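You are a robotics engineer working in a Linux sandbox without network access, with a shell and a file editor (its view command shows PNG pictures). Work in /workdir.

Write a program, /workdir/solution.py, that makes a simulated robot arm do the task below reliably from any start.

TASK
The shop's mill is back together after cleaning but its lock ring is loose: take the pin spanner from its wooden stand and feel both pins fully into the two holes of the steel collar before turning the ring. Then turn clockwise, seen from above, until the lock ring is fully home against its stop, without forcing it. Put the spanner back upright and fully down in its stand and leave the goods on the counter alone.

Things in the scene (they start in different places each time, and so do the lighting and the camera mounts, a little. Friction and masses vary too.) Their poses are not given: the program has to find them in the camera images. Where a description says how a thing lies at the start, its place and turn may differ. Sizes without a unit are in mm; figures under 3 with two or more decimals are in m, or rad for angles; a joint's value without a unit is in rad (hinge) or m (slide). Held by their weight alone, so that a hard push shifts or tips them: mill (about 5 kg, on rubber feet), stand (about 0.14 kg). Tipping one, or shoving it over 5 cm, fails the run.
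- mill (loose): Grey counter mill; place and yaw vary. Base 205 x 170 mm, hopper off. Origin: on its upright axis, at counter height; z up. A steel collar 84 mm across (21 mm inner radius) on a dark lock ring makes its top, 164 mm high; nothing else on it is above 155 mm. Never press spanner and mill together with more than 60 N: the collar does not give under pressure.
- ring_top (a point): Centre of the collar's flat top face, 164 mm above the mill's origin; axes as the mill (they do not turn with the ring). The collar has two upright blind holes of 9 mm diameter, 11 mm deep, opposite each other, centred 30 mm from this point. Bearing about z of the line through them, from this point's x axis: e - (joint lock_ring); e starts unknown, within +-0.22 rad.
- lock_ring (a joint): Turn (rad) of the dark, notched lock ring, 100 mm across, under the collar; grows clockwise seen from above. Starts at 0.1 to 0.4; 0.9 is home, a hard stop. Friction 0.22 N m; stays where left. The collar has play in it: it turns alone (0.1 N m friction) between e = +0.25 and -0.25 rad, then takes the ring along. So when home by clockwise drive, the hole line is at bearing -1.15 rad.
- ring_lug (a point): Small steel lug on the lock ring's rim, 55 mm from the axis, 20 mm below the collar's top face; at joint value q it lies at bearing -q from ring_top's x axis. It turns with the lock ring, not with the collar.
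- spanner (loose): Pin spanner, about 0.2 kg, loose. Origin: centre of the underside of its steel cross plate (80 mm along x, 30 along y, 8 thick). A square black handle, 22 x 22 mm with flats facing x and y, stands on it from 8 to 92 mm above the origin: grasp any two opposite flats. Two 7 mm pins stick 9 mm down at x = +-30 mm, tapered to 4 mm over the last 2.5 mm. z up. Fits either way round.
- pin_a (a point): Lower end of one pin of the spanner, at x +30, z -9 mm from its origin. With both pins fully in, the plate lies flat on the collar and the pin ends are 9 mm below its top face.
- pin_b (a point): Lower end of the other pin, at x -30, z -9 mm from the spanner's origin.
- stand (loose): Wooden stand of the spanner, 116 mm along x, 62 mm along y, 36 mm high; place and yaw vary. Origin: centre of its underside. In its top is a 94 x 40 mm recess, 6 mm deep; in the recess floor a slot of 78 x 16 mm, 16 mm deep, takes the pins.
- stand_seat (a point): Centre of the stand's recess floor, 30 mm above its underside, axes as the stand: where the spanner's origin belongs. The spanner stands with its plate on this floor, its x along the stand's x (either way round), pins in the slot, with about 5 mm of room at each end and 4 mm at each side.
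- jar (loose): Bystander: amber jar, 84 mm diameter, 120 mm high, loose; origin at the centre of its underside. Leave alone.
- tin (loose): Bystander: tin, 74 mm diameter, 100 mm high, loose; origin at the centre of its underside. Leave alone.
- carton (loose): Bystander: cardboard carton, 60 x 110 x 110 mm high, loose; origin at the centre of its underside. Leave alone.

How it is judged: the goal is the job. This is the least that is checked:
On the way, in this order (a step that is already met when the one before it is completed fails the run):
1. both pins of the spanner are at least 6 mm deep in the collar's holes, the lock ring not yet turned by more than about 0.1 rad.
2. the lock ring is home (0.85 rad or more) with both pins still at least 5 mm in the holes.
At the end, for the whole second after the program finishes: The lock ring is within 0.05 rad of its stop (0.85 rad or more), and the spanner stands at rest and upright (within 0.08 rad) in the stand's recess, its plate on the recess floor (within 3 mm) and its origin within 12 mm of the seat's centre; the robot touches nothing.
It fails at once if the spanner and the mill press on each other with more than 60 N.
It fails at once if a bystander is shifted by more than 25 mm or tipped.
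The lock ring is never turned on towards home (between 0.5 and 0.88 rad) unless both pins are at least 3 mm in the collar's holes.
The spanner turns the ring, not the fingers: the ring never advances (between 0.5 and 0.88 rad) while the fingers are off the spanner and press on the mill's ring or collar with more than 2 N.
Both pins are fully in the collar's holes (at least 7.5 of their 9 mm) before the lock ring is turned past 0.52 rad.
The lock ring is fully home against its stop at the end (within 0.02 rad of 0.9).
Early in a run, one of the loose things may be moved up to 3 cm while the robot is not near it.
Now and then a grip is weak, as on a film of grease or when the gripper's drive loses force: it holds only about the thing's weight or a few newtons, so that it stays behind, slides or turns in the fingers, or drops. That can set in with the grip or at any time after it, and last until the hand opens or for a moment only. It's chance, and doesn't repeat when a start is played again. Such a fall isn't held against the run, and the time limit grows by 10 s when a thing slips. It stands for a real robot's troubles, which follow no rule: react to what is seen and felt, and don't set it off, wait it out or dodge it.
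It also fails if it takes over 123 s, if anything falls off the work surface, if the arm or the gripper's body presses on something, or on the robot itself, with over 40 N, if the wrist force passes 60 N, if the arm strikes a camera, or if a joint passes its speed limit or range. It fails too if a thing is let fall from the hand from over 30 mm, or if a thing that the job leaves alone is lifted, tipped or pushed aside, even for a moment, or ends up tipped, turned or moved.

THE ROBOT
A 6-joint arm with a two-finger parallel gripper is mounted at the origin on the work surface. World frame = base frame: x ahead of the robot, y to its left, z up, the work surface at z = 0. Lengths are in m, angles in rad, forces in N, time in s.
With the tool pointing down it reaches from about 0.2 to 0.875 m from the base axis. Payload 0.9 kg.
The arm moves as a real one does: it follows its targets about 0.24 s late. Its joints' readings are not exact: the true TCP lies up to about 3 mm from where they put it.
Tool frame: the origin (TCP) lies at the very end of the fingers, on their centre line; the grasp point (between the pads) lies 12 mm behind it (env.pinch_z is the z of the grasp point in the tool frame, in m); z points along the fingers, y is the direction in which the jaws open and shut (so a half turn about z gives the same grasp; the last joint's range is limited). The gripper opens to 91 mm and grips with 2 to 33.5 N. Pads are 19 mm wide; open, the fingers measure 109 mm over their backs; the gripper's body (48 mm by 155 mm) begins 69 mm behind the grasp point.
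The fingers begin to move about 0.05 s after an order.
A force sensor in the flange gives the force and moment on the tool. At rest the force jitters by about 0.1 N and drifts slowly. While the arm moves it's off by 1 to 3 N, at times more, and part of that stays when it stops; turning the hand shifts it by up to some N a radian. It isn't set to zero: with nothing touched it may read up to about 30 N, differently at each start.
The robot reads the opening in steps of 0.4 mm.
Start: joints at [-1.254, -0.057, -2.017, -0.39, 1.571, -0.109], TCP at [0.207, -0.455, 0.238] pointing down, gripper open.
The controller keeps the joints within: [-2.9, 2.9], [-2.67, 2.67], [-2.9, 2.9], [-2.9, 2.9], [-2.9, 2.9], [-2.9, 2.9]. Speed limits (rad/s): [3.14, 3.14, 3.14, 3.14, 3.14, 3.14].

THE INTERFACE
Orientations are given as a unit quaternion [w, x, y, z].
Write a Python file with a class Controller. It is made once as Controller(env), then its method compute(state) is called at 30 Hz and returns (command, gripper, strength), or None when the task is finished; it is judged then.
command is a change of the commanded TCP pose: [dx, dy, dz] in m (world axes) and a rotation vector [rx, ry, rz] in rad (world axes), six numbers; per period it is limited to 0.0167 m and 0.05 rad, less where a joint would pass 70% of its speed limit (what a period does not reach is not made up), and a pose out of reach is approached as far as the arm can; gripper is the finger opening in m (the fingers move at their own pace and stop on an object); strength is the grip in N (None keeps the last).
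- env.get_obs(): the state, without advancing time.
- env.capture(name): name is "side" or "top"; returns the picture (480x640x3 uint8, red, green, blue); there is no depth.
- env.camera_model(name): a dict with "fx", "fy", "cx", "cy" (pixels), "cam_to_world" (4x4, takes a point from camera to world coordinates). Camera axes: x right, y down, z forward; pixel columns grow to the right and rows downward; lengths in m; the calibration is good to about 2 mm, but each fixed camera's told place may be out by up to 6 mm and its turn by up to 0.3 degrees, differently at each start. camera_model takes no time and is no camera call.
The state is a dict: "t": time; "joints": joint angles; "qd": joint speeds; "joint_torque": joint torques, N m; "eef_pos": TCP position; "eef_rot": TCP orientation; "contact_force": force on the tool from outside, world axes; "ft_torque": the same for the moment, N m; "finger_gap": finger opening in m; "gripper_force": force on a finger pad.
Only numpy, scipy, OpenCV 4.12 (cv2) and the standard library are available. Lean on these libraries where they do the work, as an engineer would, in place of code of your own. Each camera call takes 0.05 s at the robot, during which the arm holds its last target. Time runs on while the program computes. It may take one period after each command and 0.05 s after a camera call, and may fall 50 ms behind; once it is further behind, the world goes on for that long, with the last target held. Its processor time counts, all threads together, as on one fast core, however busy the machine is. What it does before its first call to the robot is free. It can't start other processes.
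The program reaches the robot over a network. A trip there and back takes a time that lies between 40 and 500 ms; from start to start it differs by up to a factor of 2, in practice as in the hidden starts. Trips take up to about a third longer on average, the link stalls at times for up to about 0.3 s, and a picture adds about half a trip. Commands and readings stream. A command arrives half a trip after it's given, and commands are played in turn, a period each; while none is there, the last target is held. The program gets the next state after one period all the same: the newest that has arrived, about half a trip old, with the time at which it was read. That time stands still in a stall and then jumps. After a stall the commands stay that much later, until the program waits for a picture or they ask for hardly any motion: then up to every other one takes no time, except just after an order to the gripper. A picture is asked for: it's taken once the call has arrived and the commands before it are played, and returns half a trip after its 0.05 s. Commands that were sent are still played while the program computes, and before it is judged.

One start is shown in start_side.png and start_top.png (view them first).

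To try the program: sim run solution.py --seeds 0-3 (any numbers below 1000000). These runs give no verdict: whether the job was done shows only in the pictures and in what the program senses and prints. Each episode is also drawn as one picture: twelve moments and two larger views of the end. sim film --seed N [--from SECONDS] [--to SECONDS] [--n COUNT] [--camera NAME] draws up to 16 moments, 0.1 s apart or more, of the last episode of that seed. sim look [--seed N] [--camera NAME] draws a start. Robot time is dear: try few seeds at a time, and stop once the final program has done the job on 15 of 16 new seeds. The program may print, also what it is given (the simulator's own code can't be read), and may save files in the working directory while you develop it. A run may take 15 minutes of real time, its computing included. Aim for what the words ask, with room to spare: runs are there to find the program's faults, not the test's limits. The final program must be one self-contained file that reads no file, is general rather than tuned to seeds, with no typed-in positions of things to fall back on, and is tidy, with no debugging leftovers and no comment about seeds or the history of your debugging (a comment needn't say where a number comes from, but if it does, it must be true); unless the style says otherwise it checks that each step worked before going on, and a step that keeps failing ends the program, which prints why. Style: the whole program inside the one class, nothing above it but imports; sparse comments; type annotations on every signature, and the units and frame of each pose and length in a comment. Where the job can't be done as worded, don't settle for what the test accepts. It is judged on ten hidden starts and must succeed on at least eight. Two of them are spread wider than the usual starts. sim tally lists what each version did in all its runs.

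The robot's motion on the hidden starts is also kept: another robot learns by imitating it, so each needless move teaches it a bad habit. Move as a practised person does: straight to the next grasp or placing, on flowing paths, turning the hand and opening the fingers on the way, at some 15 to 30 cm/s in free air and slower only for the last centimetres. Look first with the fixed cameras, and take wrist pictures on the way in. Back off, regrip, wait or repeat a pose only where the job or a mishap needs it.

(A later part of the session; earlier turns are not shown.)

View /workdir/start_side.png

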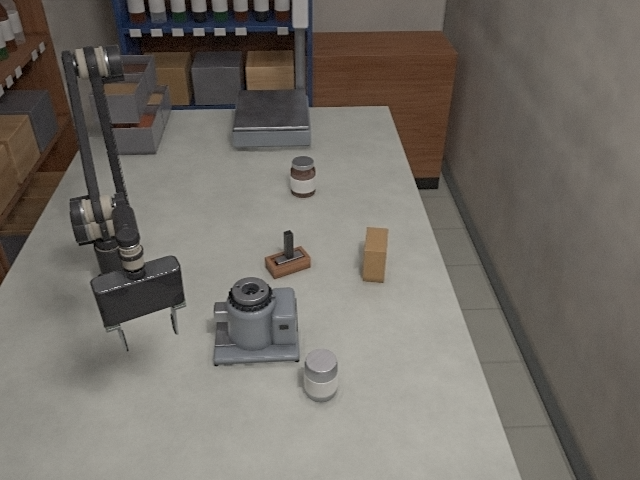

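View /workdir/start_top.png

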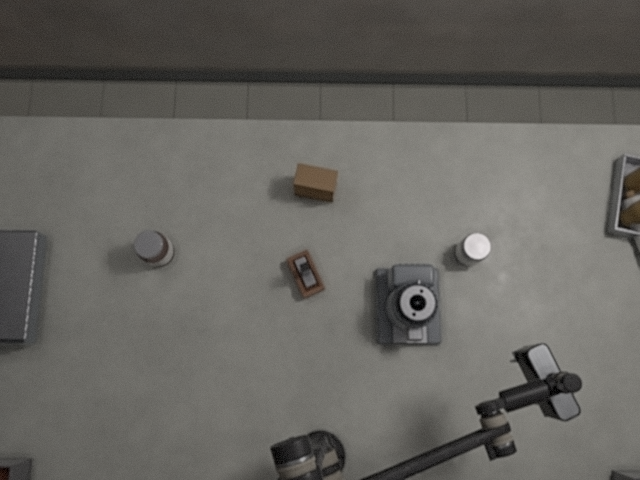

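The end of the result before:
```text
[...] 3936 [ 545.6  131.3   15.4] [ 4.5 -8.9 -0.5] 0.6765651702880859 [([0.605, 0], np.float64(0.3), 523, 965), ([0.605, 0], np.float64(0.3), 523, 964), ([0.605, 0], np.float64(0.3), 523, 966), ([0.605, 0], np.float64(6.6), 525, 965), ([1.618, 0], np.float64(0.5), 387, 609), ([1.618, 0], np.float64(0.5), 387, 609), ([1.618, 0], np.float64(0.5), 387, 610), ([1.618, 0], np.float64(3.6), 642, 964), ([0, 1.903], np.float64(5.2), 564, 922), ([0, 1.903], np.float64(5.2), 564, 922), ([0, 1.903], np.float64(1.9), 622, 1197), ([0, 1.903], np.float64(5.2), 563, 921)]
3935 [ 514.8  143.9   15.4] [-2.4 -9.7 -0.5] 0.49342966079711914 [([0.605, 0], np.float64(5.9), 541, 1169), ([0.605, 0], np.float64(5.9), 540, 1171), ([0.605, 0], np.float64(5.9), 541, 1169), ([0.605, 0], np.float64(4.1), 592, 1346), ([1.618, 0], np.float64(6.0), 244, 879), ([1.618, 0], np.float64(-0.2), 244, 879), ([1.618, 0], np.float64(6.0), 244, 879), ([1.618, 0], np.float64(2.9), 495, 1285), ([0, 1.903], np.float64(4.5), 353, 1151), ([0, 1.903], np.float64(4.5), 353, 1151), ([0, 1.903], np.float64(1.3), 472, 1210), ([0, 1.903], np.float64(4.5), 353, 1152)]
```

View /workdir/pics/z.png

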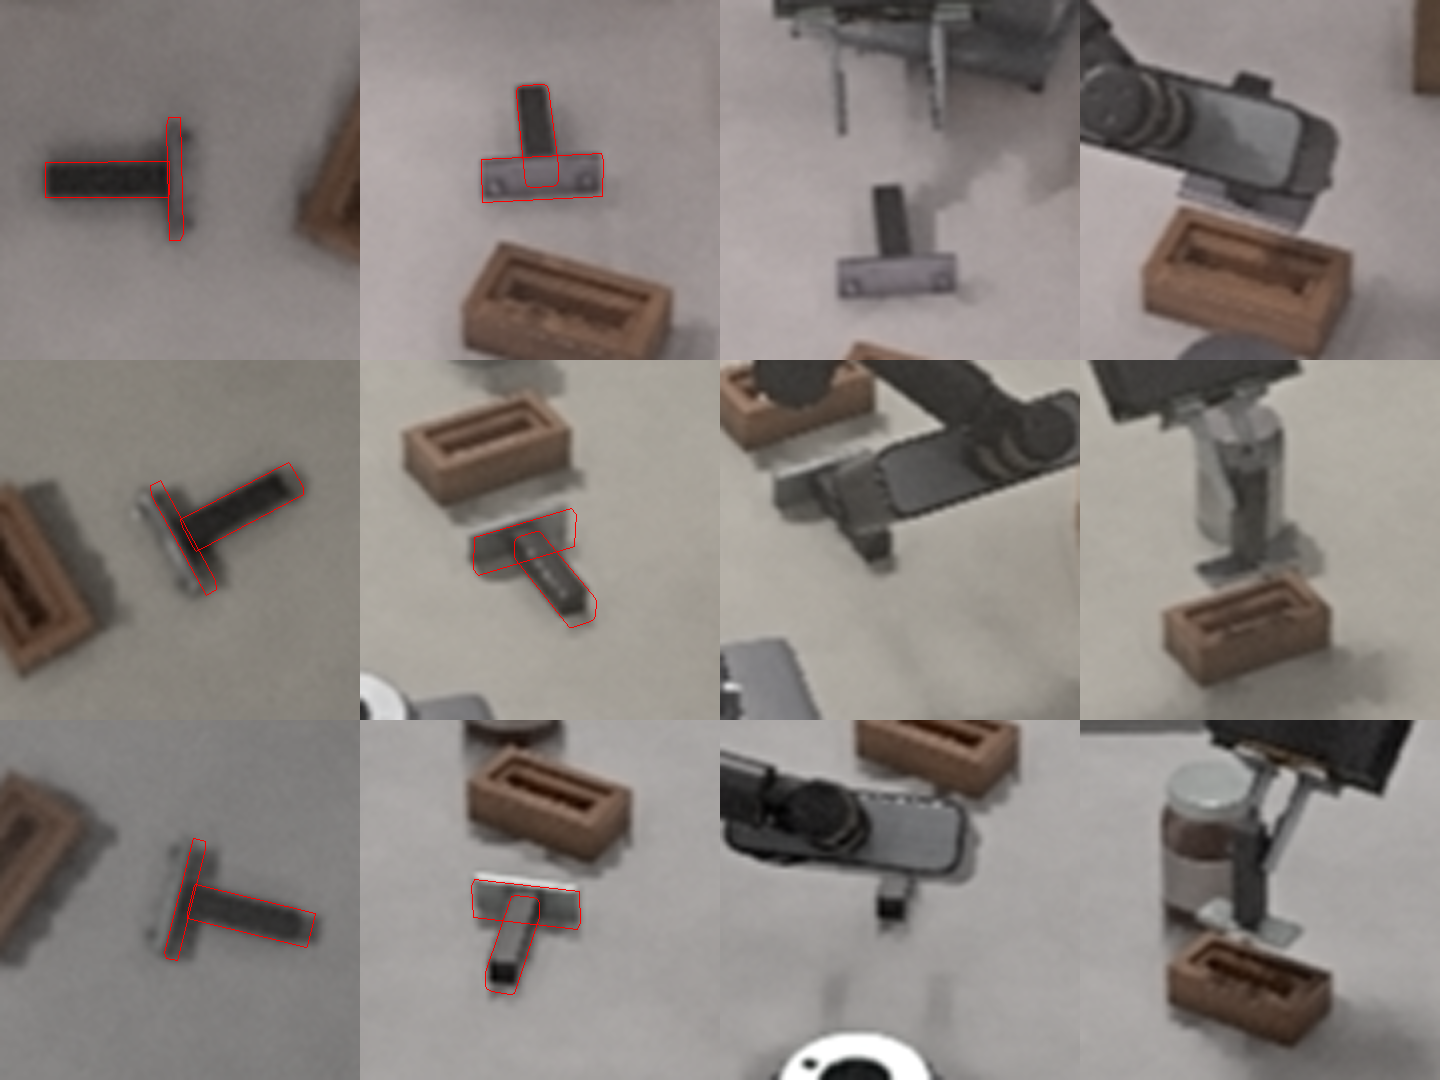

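```bash
cd /workdir && cat -n solution.py
```

```bash
cd /workdir && cat dev.py dev_drop.py dev_slide.py off.py t8.py; ls; sim tally | tail -60
```

```text
     1	from typing import Any, Callable, Generator, Optional, Sequence
     2	
     3	import cv2
     4	import numpy as np
     5	from scipy.interpolate import BSpline
     6	from scipy.ndimage import map_coordinates
     7	from scipy.optimize import least_squares
     8	from scipy.spatial.transform import Rotation
     9	from scipy.special import expit
    10	
    11	
    12	class Controller:
    13	    """Tightens the mill's lock ring with the pin spanner and puts the spanner back.
    14	
    15	    Lengths are in m and angles in rad unless noted. The frames:
    16	      arm    the world as the joint readings give it;
    17	      top    the world as the top camera sees it: arm + self.shift;
    18	      side   the world as the side camera sees it: top + a shift measured at each target;
    19	      hand   origin at the TCP, y along the jaws' travel, z from the fingertips to the wrist.
    20	    """
    21	
    22	    Steps = Generator[np.ndarray, None, Any]  # yields one command per period
    23	    Pose = tuple[np.ndarray, Rotation]        # position (m) and orientation, in the frame stated
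    24	    Solids = list[np.ndarray]                 # corners (m) of convex solids, listed back to front
    25	
    26	    class Failed(Exception):
    27	        pass
    28	
    29	    class Lost(Exception):
    30	        pass
    31	
    32	    RATE = 30          # Hz
    33	    COLLAR_Z = 0.164   # m, collar's face above the counter
    34	    SEAT_Z = 0.030     # m, recess floor above the counter
    35	    PIN = 0.009        # m, pin length
    36	    HOME = -1.15       # rad, hole line from the mill's x axis when the ring is home
    37	    GRASP = 0.048      # m, TCP above the spanner's origin
    38	    HOVER = 0.056      # m, spanner's origin above its target for a look
    39	    HAND_TOP = 0.167   # m, hand frame, height of the gripper body's top plate
    40	    SENSOR = 0.23      # m, force sensor above the pins
    41	    OPEN = 0.060       # m, finger gap
    42	    STRENGTH = 33.5    # N
    43	
    44	    def __init__(self, env: Any) -> None:
    45	        cv2.setNumThreads(1)
    46	        self.env = env
    47	        self.cams = {name: env.camera_model(name) for name in ("top", "side")}
    48	        self.state = env.get_obs()
    49	        self.pos, rot = self._hand()                  # commanded hand pose, arm frame
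    50	        self.rot = self._yaw(rot.as_euler("xyz")[2])
    51	        self.parked = self.pos, self.rot              # arm frame, clear of both cameras' views
    52	        self.opening = self.state["finger_gap"]
    53	        self.held = None                              # spanner's pose, hand frame
    54	        self.spot, self.yaw = np.zeros(3), 0.0        # commanded spanner origin and yaw, arm frame
    55	        self.wrenches = []                            # N and N m, world axes
    56	        self.rest = np.zeros(6)                       # the wrench with nothing touched
    57	        self.rested = None                            # where the spanner last stood, top frame
    58	        self.tight = False
    59	        self.steps = self._job()
    60	
    61	    def compute(self, state: dict) -> Optional[tuple[np.ndarray, float, float]]:
    62	        self.state = state
    63	        self.wrenches.append(np.r_[state["contact_force"], state["ft_torque"]])
    64	        try:
    65	            return next(self.steps), self.opening, self.STRENGTH
    66	        except self.Failed as why:
    67	            print(f"Stopped: {why}.")
    68	        except StopIteration:
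    69	            print("The ring is against its stop and the spanner is back in its stand.")
    70	        return None
    71	
    72	    def note(self, *a): pass
    73	
    74	    # The job
    75	
    76	    def _job(self) -> Steps:
    77	        self.first = {name: self._picture(name) for name in ("top", "side")}
    78	        self.shift = self._see_hand(self.first["top"])
    79	        self.stand, spanner = self._find_stand(self.first["top"])  # x, y, yaw and a pose, top frame
    80	        if spanner is None:
    81	            raise self.Failed("the spanner is not in its stand")
    82	        self.stand_side = self._see_stand_side(self.first["side"], np.zeros(2))
    83	        self.collar = None                                         # x, y, hole line, top frame
    84	        for _ in range(6):
    85	            try:
    86	                upright = yield from self._take(spanner)
    87	                if upright and not self.tight:
    88	                    yield from self._tighten()
    89	                yield from self._put_back()
    90	                if self.tight:
    91	                    return
    92	            except self.Lost:
    93	                print("The spanner is out of the fingers; looking for it.")
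    94	            spanner = yield from self._look_again()
    95	        raise self.Failed("the spanner keeps getting away")
    96	
    97	    def _take(self, spanner: Pose) -> Steps:
    98	        """Grasps the spanner (top frame); tells whether the hand is in line with its handle."""
    99	        self.note('take')
   100	        origin, lie = spanner
   101	        upright = lie.as_matrix()[2, 2] > 0.98
   102	        in_stand = upright and origin[2] < 2 * self.SEAT_Z
   103	        rot = lie if upright else self._grasp_fallen(spanner)
   104	        grasp = origin + lie.apply([0, 0, self.GRASP])
   105	        back = rot.apply([0, 0, 0.06])
   106	        self.opening = self.OPEN
   107	        self.rested = spanner if upright else None
   108	        height = min(self.parked[0][2], grasp[2] + back[2] + 1.5 * np.linalg.norm((grasp - self.pos)[:2]))
   109	        yield from self._fly(grasp + back - np.r_[self.shift, 0], rot, height)
   110	        side = self._picture("side")
   111	        top = self._picture("top")
   112	        self._check_arrived()
   113	        self.pos = self._hand()[0]
   114	        if upright:
   115	            self.shift = self._see_hand(top, self.shift)
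   116	        if in_stand:
   117	            origin[:2] += self._follow_stand(side)[0]
   118	            grasp[:2] = origin[:2]
   119	            self.stand_shift = self.shift
   120	        self.note('grasp')
   121	        yield from self._fly(grasp - np.r_[self.shift, 0], rot, speed=0.15)
   122	        yield from self._wait(5)
   123	        self.opening = 0.0
   124	        yield from self._wait(2)
   125	        if in_stand and not self.tight:
   126	            self._update_mill(self._picture("top"))
   127	        yield from self._grip()
   128	        self.held = rot.inv().apply(origin - np.r_[grasp[:2], self._hand()[0][2]]), rot.inv() * lie
   129	        return upright
   130	
   131	    def _grasp_fallen(self, spanner: Pose) -> Rotation:
   132	        """Hand orientation with the jaws on the handle's upright flats, leaning along the handle."""
   133	        axes = spanner[1].as_matrix().T
   134	        jaws = axes[np.argmin(np.abs(axes[:2, 2]))]
   135	        level = np.r_[axes[2, :2], 0.0] / np.linalg.norm(axes[2, :2])
   136	        lean = min(np.arccos(axes[2, 2]), 0.82)
   137	        wrist = level * np.sin(lean) + (0, 0, np.cos(lean))
   138	        rots = [Rotation.from_matrix(np.column_stack([np.cross(y, wrist), y, wrist])) for y in (jaws, -jaws)]
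   139	        return rots[np.argmin([self._twist(spanner[0], rot) for rot in rots])]
   140	
   141	    def _grip(self) -> Steps:
   142	        for _ in range(3):
   143	            self.opening, squeezed = 0.0, 0
   144	            for _ in range(2 * self.RATE):
   145	                if self.state["finger_gap"] < 0.012:
   146	                    raise self.Lost
   147	                if self._firm():
   148	                    return
   149	                squeezed += self.state["gripper_force"] > 1.0
   150	                if squeezed > 14:
   151	                    break
   152	                yield from self._wait(1)
   153	            self.opening = 0.034
   154	            yield from self._wait(12)
   155	        raise self.Failed("the fingers get no firm grip")
   156	
   157	    def _firm(self) -> bool:
   158	        return self.state["gripper_force"] > 0.7 * self.STRENGTH and self.state["finger_gap"] < 0.0238
   159	
   160	    def _regrip(self, level: float) -> Steps:
   161	        """Takes a fresh grip on the spanner, which rests with its origin at this height (m)."""
   162	        print("The grip has slipped; gripping afresh.")
   163	        self.note('regrip')
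   164	        origin, self.yaw = self._spanner()
   165	        self.spot = np.r_[origin[:2], level]
   166	        self.held[0][2] = -self.GRASP
   167	        self.opening = 0.034
   168	        yield from self._wait(6)
   169	        yield from self._carry(speed=0.06)
   170	        yield from self._wait(14)
   171	        self._zero()
   172	        yield from self._grip()
   173	        self.held[0][2] = level - self._hand()[0][2]
   174	
   175	    def _tighten(self) -> Steps:
   176	        for attempt in range(3):
   177	            if attempt:
   178	                yield from self._step_aside(self.COLLAR_Z)
   179	                self._update_mill(self._picture("top"))
   180	            if (yield from self._insert(rings=2 if attempt == 1 else 1)) and (yield from self._turn()):
   181	                self.tight = True
   182	                return
   183	        raise self.Failed("the pins do not take the ring home")
   184	
   185	    def _insert(self, rings: int) -> Steps:
   186	        self.note('carry')
   187	        self.yaw = self.collar[2]
   188	        self.spot = np.r_[self.collar[:2] - self.shift, self.COLLAR_Z + self.HOVER]
   189	        yield from self._carry(self.spot[2] + 0.015)
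   190	        yield from self._wait(6)
   191	        self.shift = self._see_hand(self._picture("top"), self.shift)
   192	        side = self._picture("side")
   193	        seen = self._see_collar_side(side, self.collar_side)
   194	        if np.linalg.norm(seen - self.collar_side) > 0.006:
   195	            self.collar[:2] += seen - self.collar_side
   196	            seen = self.collar_side
   197	        hidden = self._placed(self._collar_shape()[1:2], np.r_[self.collar[:2] + seen, 0], self._yaw(0))
   198	        slipped, nudge = self._check_held(side, self.shift + seen, hidden)
   199	        aim = self.collar[:2] - self.shift + nudge
   200	        self.note('insert', aim)
   201	        face = self.COLLAR_Z + self.PIN
   202	        # Taps round the aim (m, x + iy) in case the pins land on the face; y is the less certain.
   203	        taps = [0j] + [0.0033j * np.exp(1j * np.pi / 3 * k) for k in (0, 3, 1, 2, 5, 4)]
   204	        taps += [0.006j * np.exp(1j * np.pi / 6 * k) for k in range(12 * (rings - 1))]
   205	        for tap in taps:
   206	            self.spot = np.r_[aim + (tap.real, np.copysign(1.0, nudge[1]) * tap.imag), face + 0.004]
   207	            if tap:
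   208	                yield from self._lift(self.spot[2])
   209	            yield from self._carry(speed=0.12)
   210	            touch, slid = yield from self._press(self.COLLAR_Z)
   211	            if touch < self.COLLAR_Z + 0.005:
   212	                if slipped or slid or abs(touch - self.COLLAR_Z) > 0.0014:
   213	                    yield from self._regrip(self.COLLAR_Z)
   214	                return True
   215	            if touch > face + 0.007:
   216	                break
   217	            if touch > face + 0.001:
   218	                self.held[0][2] -= touch - face
   219	                slipped = True
   220	            if slid:
   221	                yield from self._regrip(face)
   222	        return False
   223	
   224	    def _press(self, level: float) -> Steps:
   225	        """Feels down towards a seat at this height (m, arm frame), yielding sideways.
   226	
   227	        Returns the height at which the spanner came to bear (inf if it did not), and whether the grip gave way.
   228	        """
   229	        slide = self.rot.apply(self.held[0])[2] + self.GRASP
   230	        slide = -slide if slide < -0.003 else 0.0
   231	        start, bottom = self.spot[2], level - 0.003 - slide
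   232	        heights, touch, waited = [], None, 0
   233	        while waited < 45 and len(heights) < 10 * self.RATE:
   234	            heights.append(self._spanner()[0][2])
   235	            if heights[-1] > start + 0.002:
   236	                self._zero()
   237	            load = np.mean(self.wrenches[-2:], axis=0)[2] - self.rest[2]
   238	            touch = None if load < 1.8 else touch or heights[-1]
   239	            stalled = (load > 3.0 and len(heights) > 8 and heights[-9] - heights[-1] < 0.0003
   240	                       and self.spot[2] < heights[-1] - 0.001)
   241	            if stalled and not level + 0.002 < heights[-1] < level + self.PIN - 0.0003:
   242	                break
   243	            waited += stalled or self.spot[2] <= bottom
   244	            floor = max(bottom, heights[-1] - 0.004) if load > 3.0 else bottom
   245	            self.spot[2] = min(self.spot[2], max(self.spot[2] - 0.008 / self.RATE, floor))
   246	            yield from self._hold(give=True)
   247	        self.note('pressed', ((touch or 1) - level) * 1000, ((touch or 1) - heights[-1]) * 1000, load, waited)
   248	        if touch is None:
   249	            return np.inf, False
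   250	        gave = touch - heights[-1] > 0.001 or load < 3.0 or not self._firm()
   251	        if touch < level - 0.004:  # it has slid less than the picture suggested
   252	            less = slide if abs(touch + slide - level - self.PIN) < 0.002 else level - touch
   253	            self.held[0][:] += self.rot.inv().apply([0, 0, less])
   254	            self.spot[2] += less
   255	            return touch + less, True
   256	        return touch, gave
   257	
   258	    def _turn(self) -> Steps:
   259	        """Turns clockwise, slowing where the stop is expected; tells whether the stop was felt."""
   260	        self.note('turn', self.home)
   261	        for _ in range(4):
   262	            self.spot[2] = self._spanner()[0][2] - 0.0003
   263	            yaws, speed = [], 0.0
   264	            while self._firm():
   265	                speed = min(speed + 0.05, 0.6, 0.05 + 3.5 * max(self.yaw - self.home + 0.015, 0.0))  # rad/s
   266	                self.yaw -= speed / self.RATE
   267	                yield from self._hold(give=True)
   268	                yaws.append(self._spanner()[1])
   269	                torques = np.array(self.wrenches[-len(yaws):])[:, 5] - self.rest[5]
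   270	                recent = torques[np.abs(np.array(yaws) - yaws[-1] - 0.07) < 0.055]
   271	                running = np.median(recent) if yaws[0] - yaws[-1] > 0.2 and len(recent) else 0.28
   272	                near = yaws[-1] < self.home + 0.15
   273	                if np.mean(torques[-2:]) - running > (0.12 if near else 0.45):
   274	                    self.note('stop', yaws[-1] - self.home)
< truncated lines 275-593 >
...ew(lines, pos + rot.apply([0, 0, self.HAND_TOP]) + np.r_[centre, 0], 85 + reach, 0.001)
   594	        y, x = np.mgrid[-85:86, -85:86] * 0.001
   595	        u, v, _ = np.moveaxis(np.abs(np.dstack([x, y, 0 * x]) @ rot.as_matrix()), 2, 0)
   596	        out = np.hypot(np.maximum(u - 0.011, 0), np.maximum(v - 0.0635, 0)) - 0.011
   597	        rim = (np.exp(-(out / 0.002) ** 2) - np.exp(-(out / 0.002 + 2.5) ** 2)) * (v > 0.035)
   598	        at = cv2.minMaxLoc(cv2.matchTemplate(plan, rim.astype(np.float32), cv2.TM_CCORR))[3]
   599	        guess = centre + (np.array(at) - reach) * 0.001
   600	        body = [self._box(0.0236, 0.0767, (0.081, self.HAND_TOP), 0.0135),
   601	                self._box(0.0206, 0.0737, (self.HAND_TOP,), 0.0105)]
   602	        wrist = [self._disc(0.026, (0.175, 0.285)), self._box(0.09, 0.024, (0.235, 0.265), at=(-0.09, 0))]
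   603	        wrist = self._placed(wrist, pos + np.r_[guess, 0], self._yaw(np.arctan2(pos[1], pos[0])))
   604	
   605	        def model(shift: np.ndarray) -> Controller.Solids:
   606	            return self._placed(body, pos + np.r_[shift, 0], rot)
   607	
   608	        plate = model(guess)[1]
   609	        pixels = self._pixels("top", [plate], 3.5, wrist)
   610	        shift, quality = self._fit("top", grey, model, guess, pixels[self._inside("top", plate, pixels) < 3.5], tile=8)
   611	        self.note('hand', shift, quality)
   612	        if quality < 0.7:
   613	            if known is None:
   614	                raise self.Failed("the top camera does not show the hand")
   615	            return known
   616	        # The plate reads 1.5 mm high in x, and the camera's tilt error grows below it.
   617	        return (shift - (0.0015, 0.0)) * 1.1
   618	
   619	    def _find_stand(self, top: np.ndarray, near: Optional[np.ndarray] = None) -> tuple[np.ndarray, Optional[Pose]]:
   620	        """The stand's x, y and yaw and, if it is in it, the spanner's pose; top frame."""
   621	        centre, half = (np.array([0.45, 0.0, 0.036]), 190) if near is None else (np.r_[near[:2], 0.036], 45)
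   622	        redness = self._redness(top)
   623	        plan = self._plan_view(redness, centre, half, 0.003)
   624	        y, x = np.mgrid[-24:25, -24:25] * 0.003
   625	        finds = []
   626	        for yaw in np.arange(-1.5, 1.6, 0.13):
   627	            u, v = np.abs(x * np.cos(yaw) + y * np.sin(yaw)), np.abs(y * np.cos(yaw) - x * np.sin(yaw))
   628	            wood = ((u < 0.058) & (v < 0.031)) - (1.0 if near is None else 0.4) * ((u < 0.04) & (v < 0.015))
   629	            _, score, _, at = cv2.minMaxLoc(cv2.matchTemplate(plan, wood.astype(np.float32), cv2.TM_CCOEFF_NORMED))
   630	            finds.append((score, *(centre[:2] + (np.array(at) - half + 24) * 0.003), yaw))
   631	        score, x, y, yaw = max(finds)
   632	        if score < 0.6:
   633	            raise self.Failed("the stand is not in view")
   634	        along = np.linspace(-1, 1, 15)[:, None]
   635	        middle, rims = (self._sample("top", redness, self._yaw(yaw).apply(line) + (x, y, 0.036)).mean() for line in
   636	                        (along * (0.03, 0, 0), np.vstack([along * (0.04, 0, 0) + (0, v, 0) for v in (-0.025, 0.025)])))
   637	        filled = middle < 0.5 * rims
   638	        stand, spanner = self._stand_shape(), self._spanner_shape() if filled else []
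   639	
   640	        def model(p: np.ndarray) -> Controller.Solids:
   641	            rot = self._yaw(p[2] / 0.05)
   642	            return self._placed(stand, (*p[:2], 0), rot) + self._placed(spanner, (*p[3:], self.SEAT_Z), rot)
   643	
   644	        guess = np.array([x, y, yaw * 0.05, x, y])[:5 if filled else 3]
   645	        p, quality = self._fit("top", top, model, guess, self._pixels("top", model(guess), 3.5))
   646	        self.note('stand', p, score, quality, middle / rims)
   647	        pose = np.r_[p[:2], p[2] / 0.05]
   648	        # The spanner reads 1 mm low in x.
   649	        return pose, (np.r_[p[3] + 0.001, p[4], self.SEAT_Z], self._yaw(pose[2])) if filled else None
   650	
   651	    def _find_mill(self, top: np.ndarray) -> Optional[tuple[np.ndarray, float]]:
   652	        """The collar's x, y and hole line, and the hole line at home (top frame); None if hidden."""
   653	        grey = top.mean(axis=2)
   654	        shade = np.log(cv2.GaussianBlur(grey, (0, 0), 0.7) + 10)
   655	        centre = np.array([0.45, 0.0, self.COLLAR_Z])
   656	        radius = np.hypot(*np.mgrid[-20:21, -20:21]) * 0.0025
   657	        face = cv2.GaussianBlur(((radius > 0.021) & (radius < 0.042)).astype(np.float32), (0, 0), 0.8)
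   658	        scores = cv2.matchTemplate(self._plan_view(shade, centre, 220, 0.0025), face, cv2.TM_CCOEFF_NORMED,
   659	                                   mask=(radius < 0.05).astype(np.float32))
   660	        _, score, _, at = cv2.minMaxLoc(np.where(np.abs(scores) <= 1, scores, 0))
   661	        if score < 0.68:
   662	            return None
   663	        centre[:2] += (np.array(at) - 200) * 0.0025
   664	        lines = np.arange(-np.pi / 2 - 0.2, np.pi / 2 - 0.2, 0.03)
   665	        holes = 0.03 * np.column_stack([np.cos(lines), np.sin(lines), 0 * lines])
   666	        line = lines[np.argmin(np.maximum(self._sample("top", grey, centre + holes), self._sample("top", grey, centre - holes)))]
   667	        shape = self._collar_shape()
   668	
   669	        def model(p: np.ndarray) -> Controller.Solids:
   670	            return self._placed(shape, (*p[:2], 0), self._yaw(p[2] / 0.03))
   671	
   672	        guess = np.r_[centre[:2], line * 0.03]
   673	        p, quality = self._fit("top", grey, model, guess, self._pixels("top", model(guess)[2:3], 2.5))
   674	        line = p[2] / 0.03
   675	        # The mill's yaw is the one at which three edges of its base (m, mill's frame) show best.
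   676	        along, out = np.meshgrid(np.linspace(-1, 1, 30), np.arange(-0.008, 0.0085, 0.001))
   677	        edges = np.array([0.09 * along + 1j * (0.087 + out), 0.09 * along - 1j * (0.087 + out),
   678	                          -0.097 - out + 0.075j * along])
   679	        yaws = line + np.arange(-0.2, 1.25, 0.008)
   680	        edges = edges * np.exp(1j * np.r_[yaws, yaws + np.pi])[:, None, None, None] + p[0] + 1j * p[1]
   681	        values = self._sample("top", shade, np.stack([edges.real, edges.imag, np.full(edges.shape, 0.015)], axis=-1))
   682	        contrast = np.clip(values[:, :, 3:] - values[:, :, :-3], -0.15, 0.15).mean(axis=3).max(axis=2).sum(axis=1)
   683	        home = yaws[np.argmax(contrast) % len(yaws)] + self.HOME
   684	        self.note('mill', p, score, quality, contrast.max())
   685	        # Half a turn on, if the last joint would otherwise run out of range.
   686	        flip = np.pi if np.arctan2(p[1], p[0]) - home > 2.7 else 0.0
   687	        return np.r_[p[:2], line + flip], home + flip
   688	
   689	    def _find_fallen(self, views: dict[str, np.ndarray]) -> Pose:
   690	        """The pose (top frame) of the spanner lying on the counter, seen with the arm parked."""
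   691	        now, before = (cv2.GaussianBlur(image.mean(axis=2), (0, 0), 0.8) for image in (views["top"], self.first["top"]))
   692	        ratio = (now + 5) / (before + 5)
   693	        darker = (ratio < 0.72 * np.median(ratio)).astype(np.float32)
   694	        mill = [self._box(0.115, 0.088, (0.0, 0.02)), self._disc(0.07, (0.0, self.COLLAR_Z)),
   695	                self._box(0.115, 0.06, (0.0, 0.13))]
   696	        known = (self._placed(mill, (*self.collar[:2], 0), self._yaw(self.home - self.HOME))
   697	                 + self._placed(self._stand_shape()[:1], (*self.stand[:2], 0), self._yaw(self.stand[2])))
   698	        for solid in known:
   699	            cv2.fillConvexPoly(darker, cv2.convexHull(np.int32(self._project("top", solid).round())), 0.0)
   700	        centre = np.array([0.45, 0.0, 0.02])
   701	        plan = (self._plan_view(darker, centre, 250, 0.002) > 0.5).astype(np.uint8)
   702	        _, _, stats, middles = cv2.connectedComponentsWithStats(cv2.morphologyEx(plan, cv2.MORPH_OPEN, np.ones((6, 6))))
   703	        if len(stats) < 2 or stats[1:, cv2.CC_STAT_AREA].max() < 120:
   704	            raise self.Failed("the spanner is nowhere in the open on the counter")
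   705	        centre[:2] += (middles[1 + np.argmax(stats[1:, cv2.CC_STAT_AREA])] - 250) * 0.002
   706	        shape = self._spanner_shape()
   707	        side_shift = np.r_[(self.stand_side + self.collar_side) / 2, 0]
   708	        window = self._disc(0.075, (0.0, 0.05)) + np.r_[centre[:2], 0]
   709	        grey = {name: image.mean(axis=2) for name, image in views.items()}
   710	        pixels = self._pixels("top", [window], 0.0, known)
   711	        misfits = self._misfit("top", grey["top"], pixels, 100), self._misfit(
   712	            "side", grey["side"], self._pixels("side", [window + side_shift], 4.0), 12)
   713	        finds = []
   714	        # It rests on its pins and an edge of the plate, on its side or on an end; the origin's height in m.
   715	        for tip, z in (([0.605, 0, 0], 0.0085), ([1.618, 0, 0], 0.0154), ([0, 1.903, 0], 0.0404)):
   716	
   717	            def pose(p: np.ndarray) -> Controller.Pose:
   718	                rot = self._yaw(p[2] / 0.04) * Rotation.from_rotvec(tip)
   719	                return np.r_[p[:2] - rot.apply([0, 0, 0.04])[:2], z], rot
   720	
   721	            def model(p: np.ndarray) -> Controller.Solids:
   722	                solids = self._placed(shape, *pose(p))
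   723	                return [solids[0], solids[2]]
   724	
   725	            guesses = [np.r_[centre[:2], yaw * 0.04] for yaw in np.arange(0, 2 * np.pi, np.pi / 12)]
   726	            for k in np.argsort([np.sum(misfits[0](model(p)) ** 2) for p in guesses])[:4]:
   727	                p = self._fit("top", grey["top"], model, guesses[k], pixels, tile=100)[0]
   728	                costs = np.sum(misfits[0](model(p)) ** 2), np.sum(misfits[1]([s + side_shift for s in model(p)]) ** 2)
   729	                finds.append((np.prod(costs), pose(p)))
   730	                self.note('side', tip, p, costs)
   731	        return finds[np.argmin([cost for cost, _ in finds])][1]
   732	
   733	    # Side camera
   734	
   735	    def _stands_at(self, side: np.ndarray, origin: np.ndarray) -> bool:
   736	        """Whether the black handle stands upright over this origin (top frame)."""
   737	        shift = self.collar_side if origin[2] > 2 * self.SEAT_Z else self.stand_side
   738	        x, z = np.meshgrid([-0.024, 0.0, 0.024], np.linspace(0.05, 0.085, 12))
   739	        points = np.dstack([x, 0 * x, z]) + origin + np.r_[shift, 0]
   740	        left, middle, right = np.median(self._sample("side", side.mean(axis=2), points), axis=0)
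   741	        self.note('stands', left, middle, right)
   742	        return middle < 0.7 * max(left, right) and middle < 0.95 * min(left, right)
   743	
   744	    def _search_side(self, image: np.ndarray, solids: Solids, pixels: np.ndarray) -> tuple[np.ndarray, float]:
   745	        """The level move (xy, m) that lays the solids best on the picture, and the variance explained."""
   746	        basis = np.linalg.qr(self._cover("side", solids, pixels))[0]
   747	        moves = np.mgrid[-17:18, -12:13].reshape(2, -1).T
   748	        at = np.clip(pixels + moves[:, None], 0, (639, 479))
   749	        seen = image[at[..., 1], at[..., 0]]
   750	        seen -= seen.mean(axis=1, keepdims=True)
   751	        explained = ((seen @ basis) ** 2).sum(axis=1) / (seen ** 2).sum(axis=1)
   752	        centre = solids[-1].mean(axis=0)
   753	        slopes = (self._project("side", centre + np.eye(3)[:2] * 0.01) - self._project("side", centre)) / 0.01
   754	        self.note('side', explained.max())
   755	        return np.linalg.solve(slopes.T, moves[np.argmax(explained)]), explained.max()
   756	
   757	    def _see_collar_side(self, side: np.ndarray, shift: np.ndarray) -> np.ndarray:
   758	        """Side minus top (xy, m) at the collar, sought about shift."""
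   759	        grey, shape = side.mean(axis=2), self._collar_shape()
   760	
   761	        def model(xy: np.ndarray) -> Controller.Solids:
   762	            return self._placed(shape, (*(self.collar[:2] + xy), 0), self._yaw(self.collar[2]))
   763	
   764	        move, match = self._search_side(grey, model(shift), self._pixels("side", model(shift)[1:2], 2.5))
   765	        if match < 0.4:
   766	            return shift
   767	        return self._fit("side", grey, model, shift + move, self._pixels("side", model(shift + move)[:2], 2.0))[0]
   768	
   769	    def _see_stand_side(self, side: np.ndarray, shift: np.ndarray) -> np.ndarray:
   770	        """Side minus top (xy, m) at the stand, sought about shift."""
   771	        shape = self._stand_shape()
   772	
   773	        def model(xy: np.ndarray) -> Controller.Solids:
   774	            return self._placed(shape, (*(self.stand[:2] + xy), 0), self._yaw(self.stand[2]))
   775	
   776	        outline = model(shift)[:1]
   777	        move, match = self._search_side(self._redness(side), outline, self._pixels("side", outline, 5.0))
   778	        if match < 0.3:
   779	            return shift
   780	        handle = self._box(0.016, 0.016, (0.03, 0.125), at=self.stand[:2] + shift + move)
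   781	        pixels = self._pixels("side", model(shift + move), 3.0, [handle])
   782	        return self._fit("side", side, model, shift + move, pixels)[0]
   783	
   784	    def _see_held(self, side: np.ndarray, shift: np.ndarray, hidden: Solids) -> np.ndarray:
   785	        """How far (m, along world x and z) the held spanner is from where it should be."""
   786	        pos, rot = self._hand()
   787	        pos, grey = pos + np.r_[shift, 0], side.mean(axis=2)
   788	        origin, lie = pos + rot.apply(self.held[0]), rot * self.held[1]
   789	        facing = np.sign(lie.inv().apply(np.asarray(self.cams["side"]["cam_to_world"])[:3, 3] - pos))
   790	        shape = [self._box(0.04, 0.015, (0.004, 0.007)), self._box(0.039, 0.014, (0.008,)),
   791	                 self._box(0.011, 0.011, (0.008, 0.092), 0.004),
   792	                 self._box(0.001, 0.009, (0.008, 0.092), at=(0.0095 * facing[0], 0))]
   793	        hidden = hidden + self._placed([self._box(0.016, 0.02, (0.001, 0.1))], pos, rot)
   794	
   795	        def model(p: np.ndarray) -> Controller.Solids:
   796	            return self._placed(shape, origin + (p[0], 0, p[1]), lie)
   797	
   798	        tries = np.array([(0.0, z) for z in np.arange(pos[2] - origin[2] - 0.094, 0.014, 0.002)])
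   799	        pixels = self._pixels("side", [np.vstack([model(tries[0])[0], model(tries[-1])[1]])], 2.0, hidden)
   800	        misfit = self._misfit("side", grey, pixels, 7)
   801	        guess = tries[np.argmin([np.sum(misfit(model(p)) ** 2) for p in tries])]
   802	        return self._fit("side", grey, model, guess, self._pixels("side", model(guess), 3.5, hidden))[0]
```

```text
import numpy as np, pickle, os
_ns={}; exec(open('/workdir/solution.py').read(),_ns)
class Env:
    def __init__(s,env,c): s.e=env; s.c=c
    def __getattr__(s,k): return getattr(s.e,k)
    def capture(s,n):
        im=s.e.capture(n); s.c.pics.append((s.c.tag,n,im,s.e.get_obs(),{k:np.copy(v) for k,v in vars(s.c).items() if isinstance(v,(np.ndarray,float)) and np.size(v)<10})); return im
class Controller(_ns['Controller']):
    def __init__(s,env):
        s.log=[];s.pics=[];s.tag='start';s.notes=[]
        super().__init__(Env(env,s))
    def note(s,t,*a):
        if t not in('hand','stand','mill','side','held','stand moved?','pressed','stands'): s.tag=t
        s.notes.append((s.state['t'],t,a))
        if t in('hand','stand','mill','side'): return
        with np.printoptions(precision=4,suppress=True): print('%.1f'%s.state['t'],t,*[np.round(x,4) if not isinstance(x,str) else x for x in a])
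    def compute(s,st):
        s.log.append((dict(st),s.pos.copy(),(s.rot*_ns['Rotation'].from_rotvec([np.pi,0,0])).as_quat(),s.tag))
        r=super().compute(st)
        if r is None:
            pickle.dump(dict(log=s.log,pics=s.pics,cam=s.cams,notes=s.notes),open('/workdir/data/r_%d.pkl'%os.getpid(),'wb')); print('pid',os.getpid())
        return r
exec(open('/workdir/dev.py').read())
Base=Controller
class Controller(Base):
    # lets go once in mid-carry, to exercise the recovery
    armed=True; k=0
    def compute(s,st):
        r=super().compute(st)
        if r is None: return r
        if s.armed and s.tag=='carry':
            u=np.linalg.norm(s.pos[:2]-s.stand[:2]); 
            if u>0.085: s.armed=False; s.k=9; print('DROP')
        if s.k>0: s.k-=1; return r[0],0.035,r[2]
        return r
exec(open('/workdir/dev.py').read())
Base=Controller
class Controller(Base):
    # grasps higher than the program believes, which looks like a slide down the fingers
    def _take(s,sp):
        d=np.random.default_rng(os.getpid()).uniform(0.008,0.034); print('slide',d)
        s.GRASP=0.048+d; r=yield from super()._take(sp); s.GRASP=0.048
        s.held[0][2]+=d; s.notes.append((0,'true',d))
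        return r
import os; os.environ['OPENBLAS_NUM_THREADS']='1'
import numpy as np,pickle,cv2,sys,time,glob
from solution import Controller
np.set_printoptions(precision=1,suppress=True,linewidth=220,floatmode='fixed',sign=' ')
def mk(d):
    c=Controller.__new__(Controller); c.cams=d['cam']; c.note=lambda *a:None; return c
def img(n,im):
    im=im.astype(np.float32); return cv2.GaussianBlur(im,(0,0),0.6) if n=='side' else im
def draw(c,im,solids,centre,size=(57,81),k=7,name='side'):
    c0=np.round(c._project(name,centre)); a=cv2.resize(cv2.getRectSubPix(im,size,c0),None,fx=k,fy=k,interpolation=cv2.INTER_CUBIC)
    for P in solids:
        uv=((c._project(name,P)-c0+np.array(size)/2)*k).astype(np.int32); cv2.polylines(a,[cv2.convexHull(uv)],True,(255,0,0),1)
    return a
def sheet(ims,n,f='pics/z.png'):
    ims=ims+[ims[0]*0]*(-len(ims)%n); cv2.imwrite(f,np.vstack([np.hstack(ims[i:i+n]) for i in range(0,len(ims),n)])[:,:,::-1])
from off import *
ims=[]
for f in sys.argv[1:]:
    d=pickle.load(open(f'data/r_{f}.pkl','rb')); c=mk(d); P=d['pics']
    i=[k for k,p in enumerate(P) if p[0]=='look' and p[1]=='top'][0]; v=P[i+1][4]
    for k in('collar','stand','stand_side','collar_side','home'): setattr(c,k,v[k])
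    c.first={'top':img('top',P[0][2]),'side':img('side',P[1][2])}; N=[]; c.note=lambda *a:N.append(a); t0=time.time()
    pose=c._find_fallen({'top':img('top',P[i][2]),'side':img('side',P[i+1][2])})
    print(f,pose[0]*1e3,pose[1].as_matrix()[:,2]*10,time.time()-t0,[(n[1][:2],round(n[2][2]/.04,1),int(n[3][0]/1e3),int(n[3][1]/1e3)) for n in N])
    L=c._placed(c._spanner_shape(),*pose); ss=np.r_[(c.stand_side+c.collar_side)/2,0]
    ims+=[draw(c,P[i][2],[L[0],L[2]],pose[0],(90,90),4,'top'),draw(c,P[i+1][2],[L[0]+ss,L[2]+ss],pose[0],(90,90),4)]
    for tag in('grasp','back'):
        p=[p for p in P[i:] if p[1]=='side' and p[0]==tag.replace('grasp','take')]
        ims.append(draw(c,p[0][2],[],p[0][3]['eef_pos']-(0,0,.03),(90,90),4) if p else ims[-1]*0)
sheet(ims,4)
data
dev.py
dev_drop.py
dev_slide.py
exp1.py
exp2.py
grab.py
mont.py
off.py
old1.py
pics
solution.py
start_side.png
start_top.png
t1.py
t2.py
t3.py
t4.py
t5.py
t6.py
t7.py
t8.py
util.py
v1.py
v2.py
v3.py
v4.py
v5.py
v6.py
vis.py
vis2.py
vis3.py
z.py
z2.py
version 1, grab.py: 2 runs, on seeds 0-1; peak wrist force 0 N, highest fall 0 mm, largest shift of a thing to be left alone 0 mm
version 2, grab.py: 12 runs, on seeds 2-13; peak wrist force 0 N, highest fall 0 mm, largest shift of a thing to be left alone 0 mm
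version 3, exp1.py: 3 runs, on seeds 0-2; peak wrist force 3 N, highest fall 2 mm, largest shift of a thing to be left alone 0 mm
version 4, exp2.py: 3 runs, on seeds 3-5; peak wrist force 21 N, highest fall 0 mm, largest shift of a thing to be left alone 0 mm
version 5, dev.py: 4 runs, on seeds 4-7; peak wrist force 24 N, highest fall 0 mm, largest shift of a thing to be left alone 0 mm
version 6, dev.py: 6 runs, on seeds 6-11; peak wrist force 15 N, highest fall 0 mm, largest shift of a thing to be left alone 0 mm
version 7, dev.py: 6 runs, on seeds 6,12-16; peak wrist force 17 N, highest fall 0 mm, largest shift of a thing to be left alone 0 mm
version 8, dev.py: 6 runs, on seeds 6,13,16-19; peak wrist force 20 N, highest fall 18 mm, largest shift of a thing to be left alone 0 mm
version 9, dev_slide.py: 5 runs, on seeds 6,17,20-22; peak wrist force 18 N, highest fall 0 mm, largest shift of a thing to be left alone 0 mm
version 10, dev_drop.py: 4 runs, on seeds 4,9,13,23; peak wrist force 60 N, highest fall 193 mm, largest shift of a thing to be left alone 15 mm
The program as it stands hasn't run.
```

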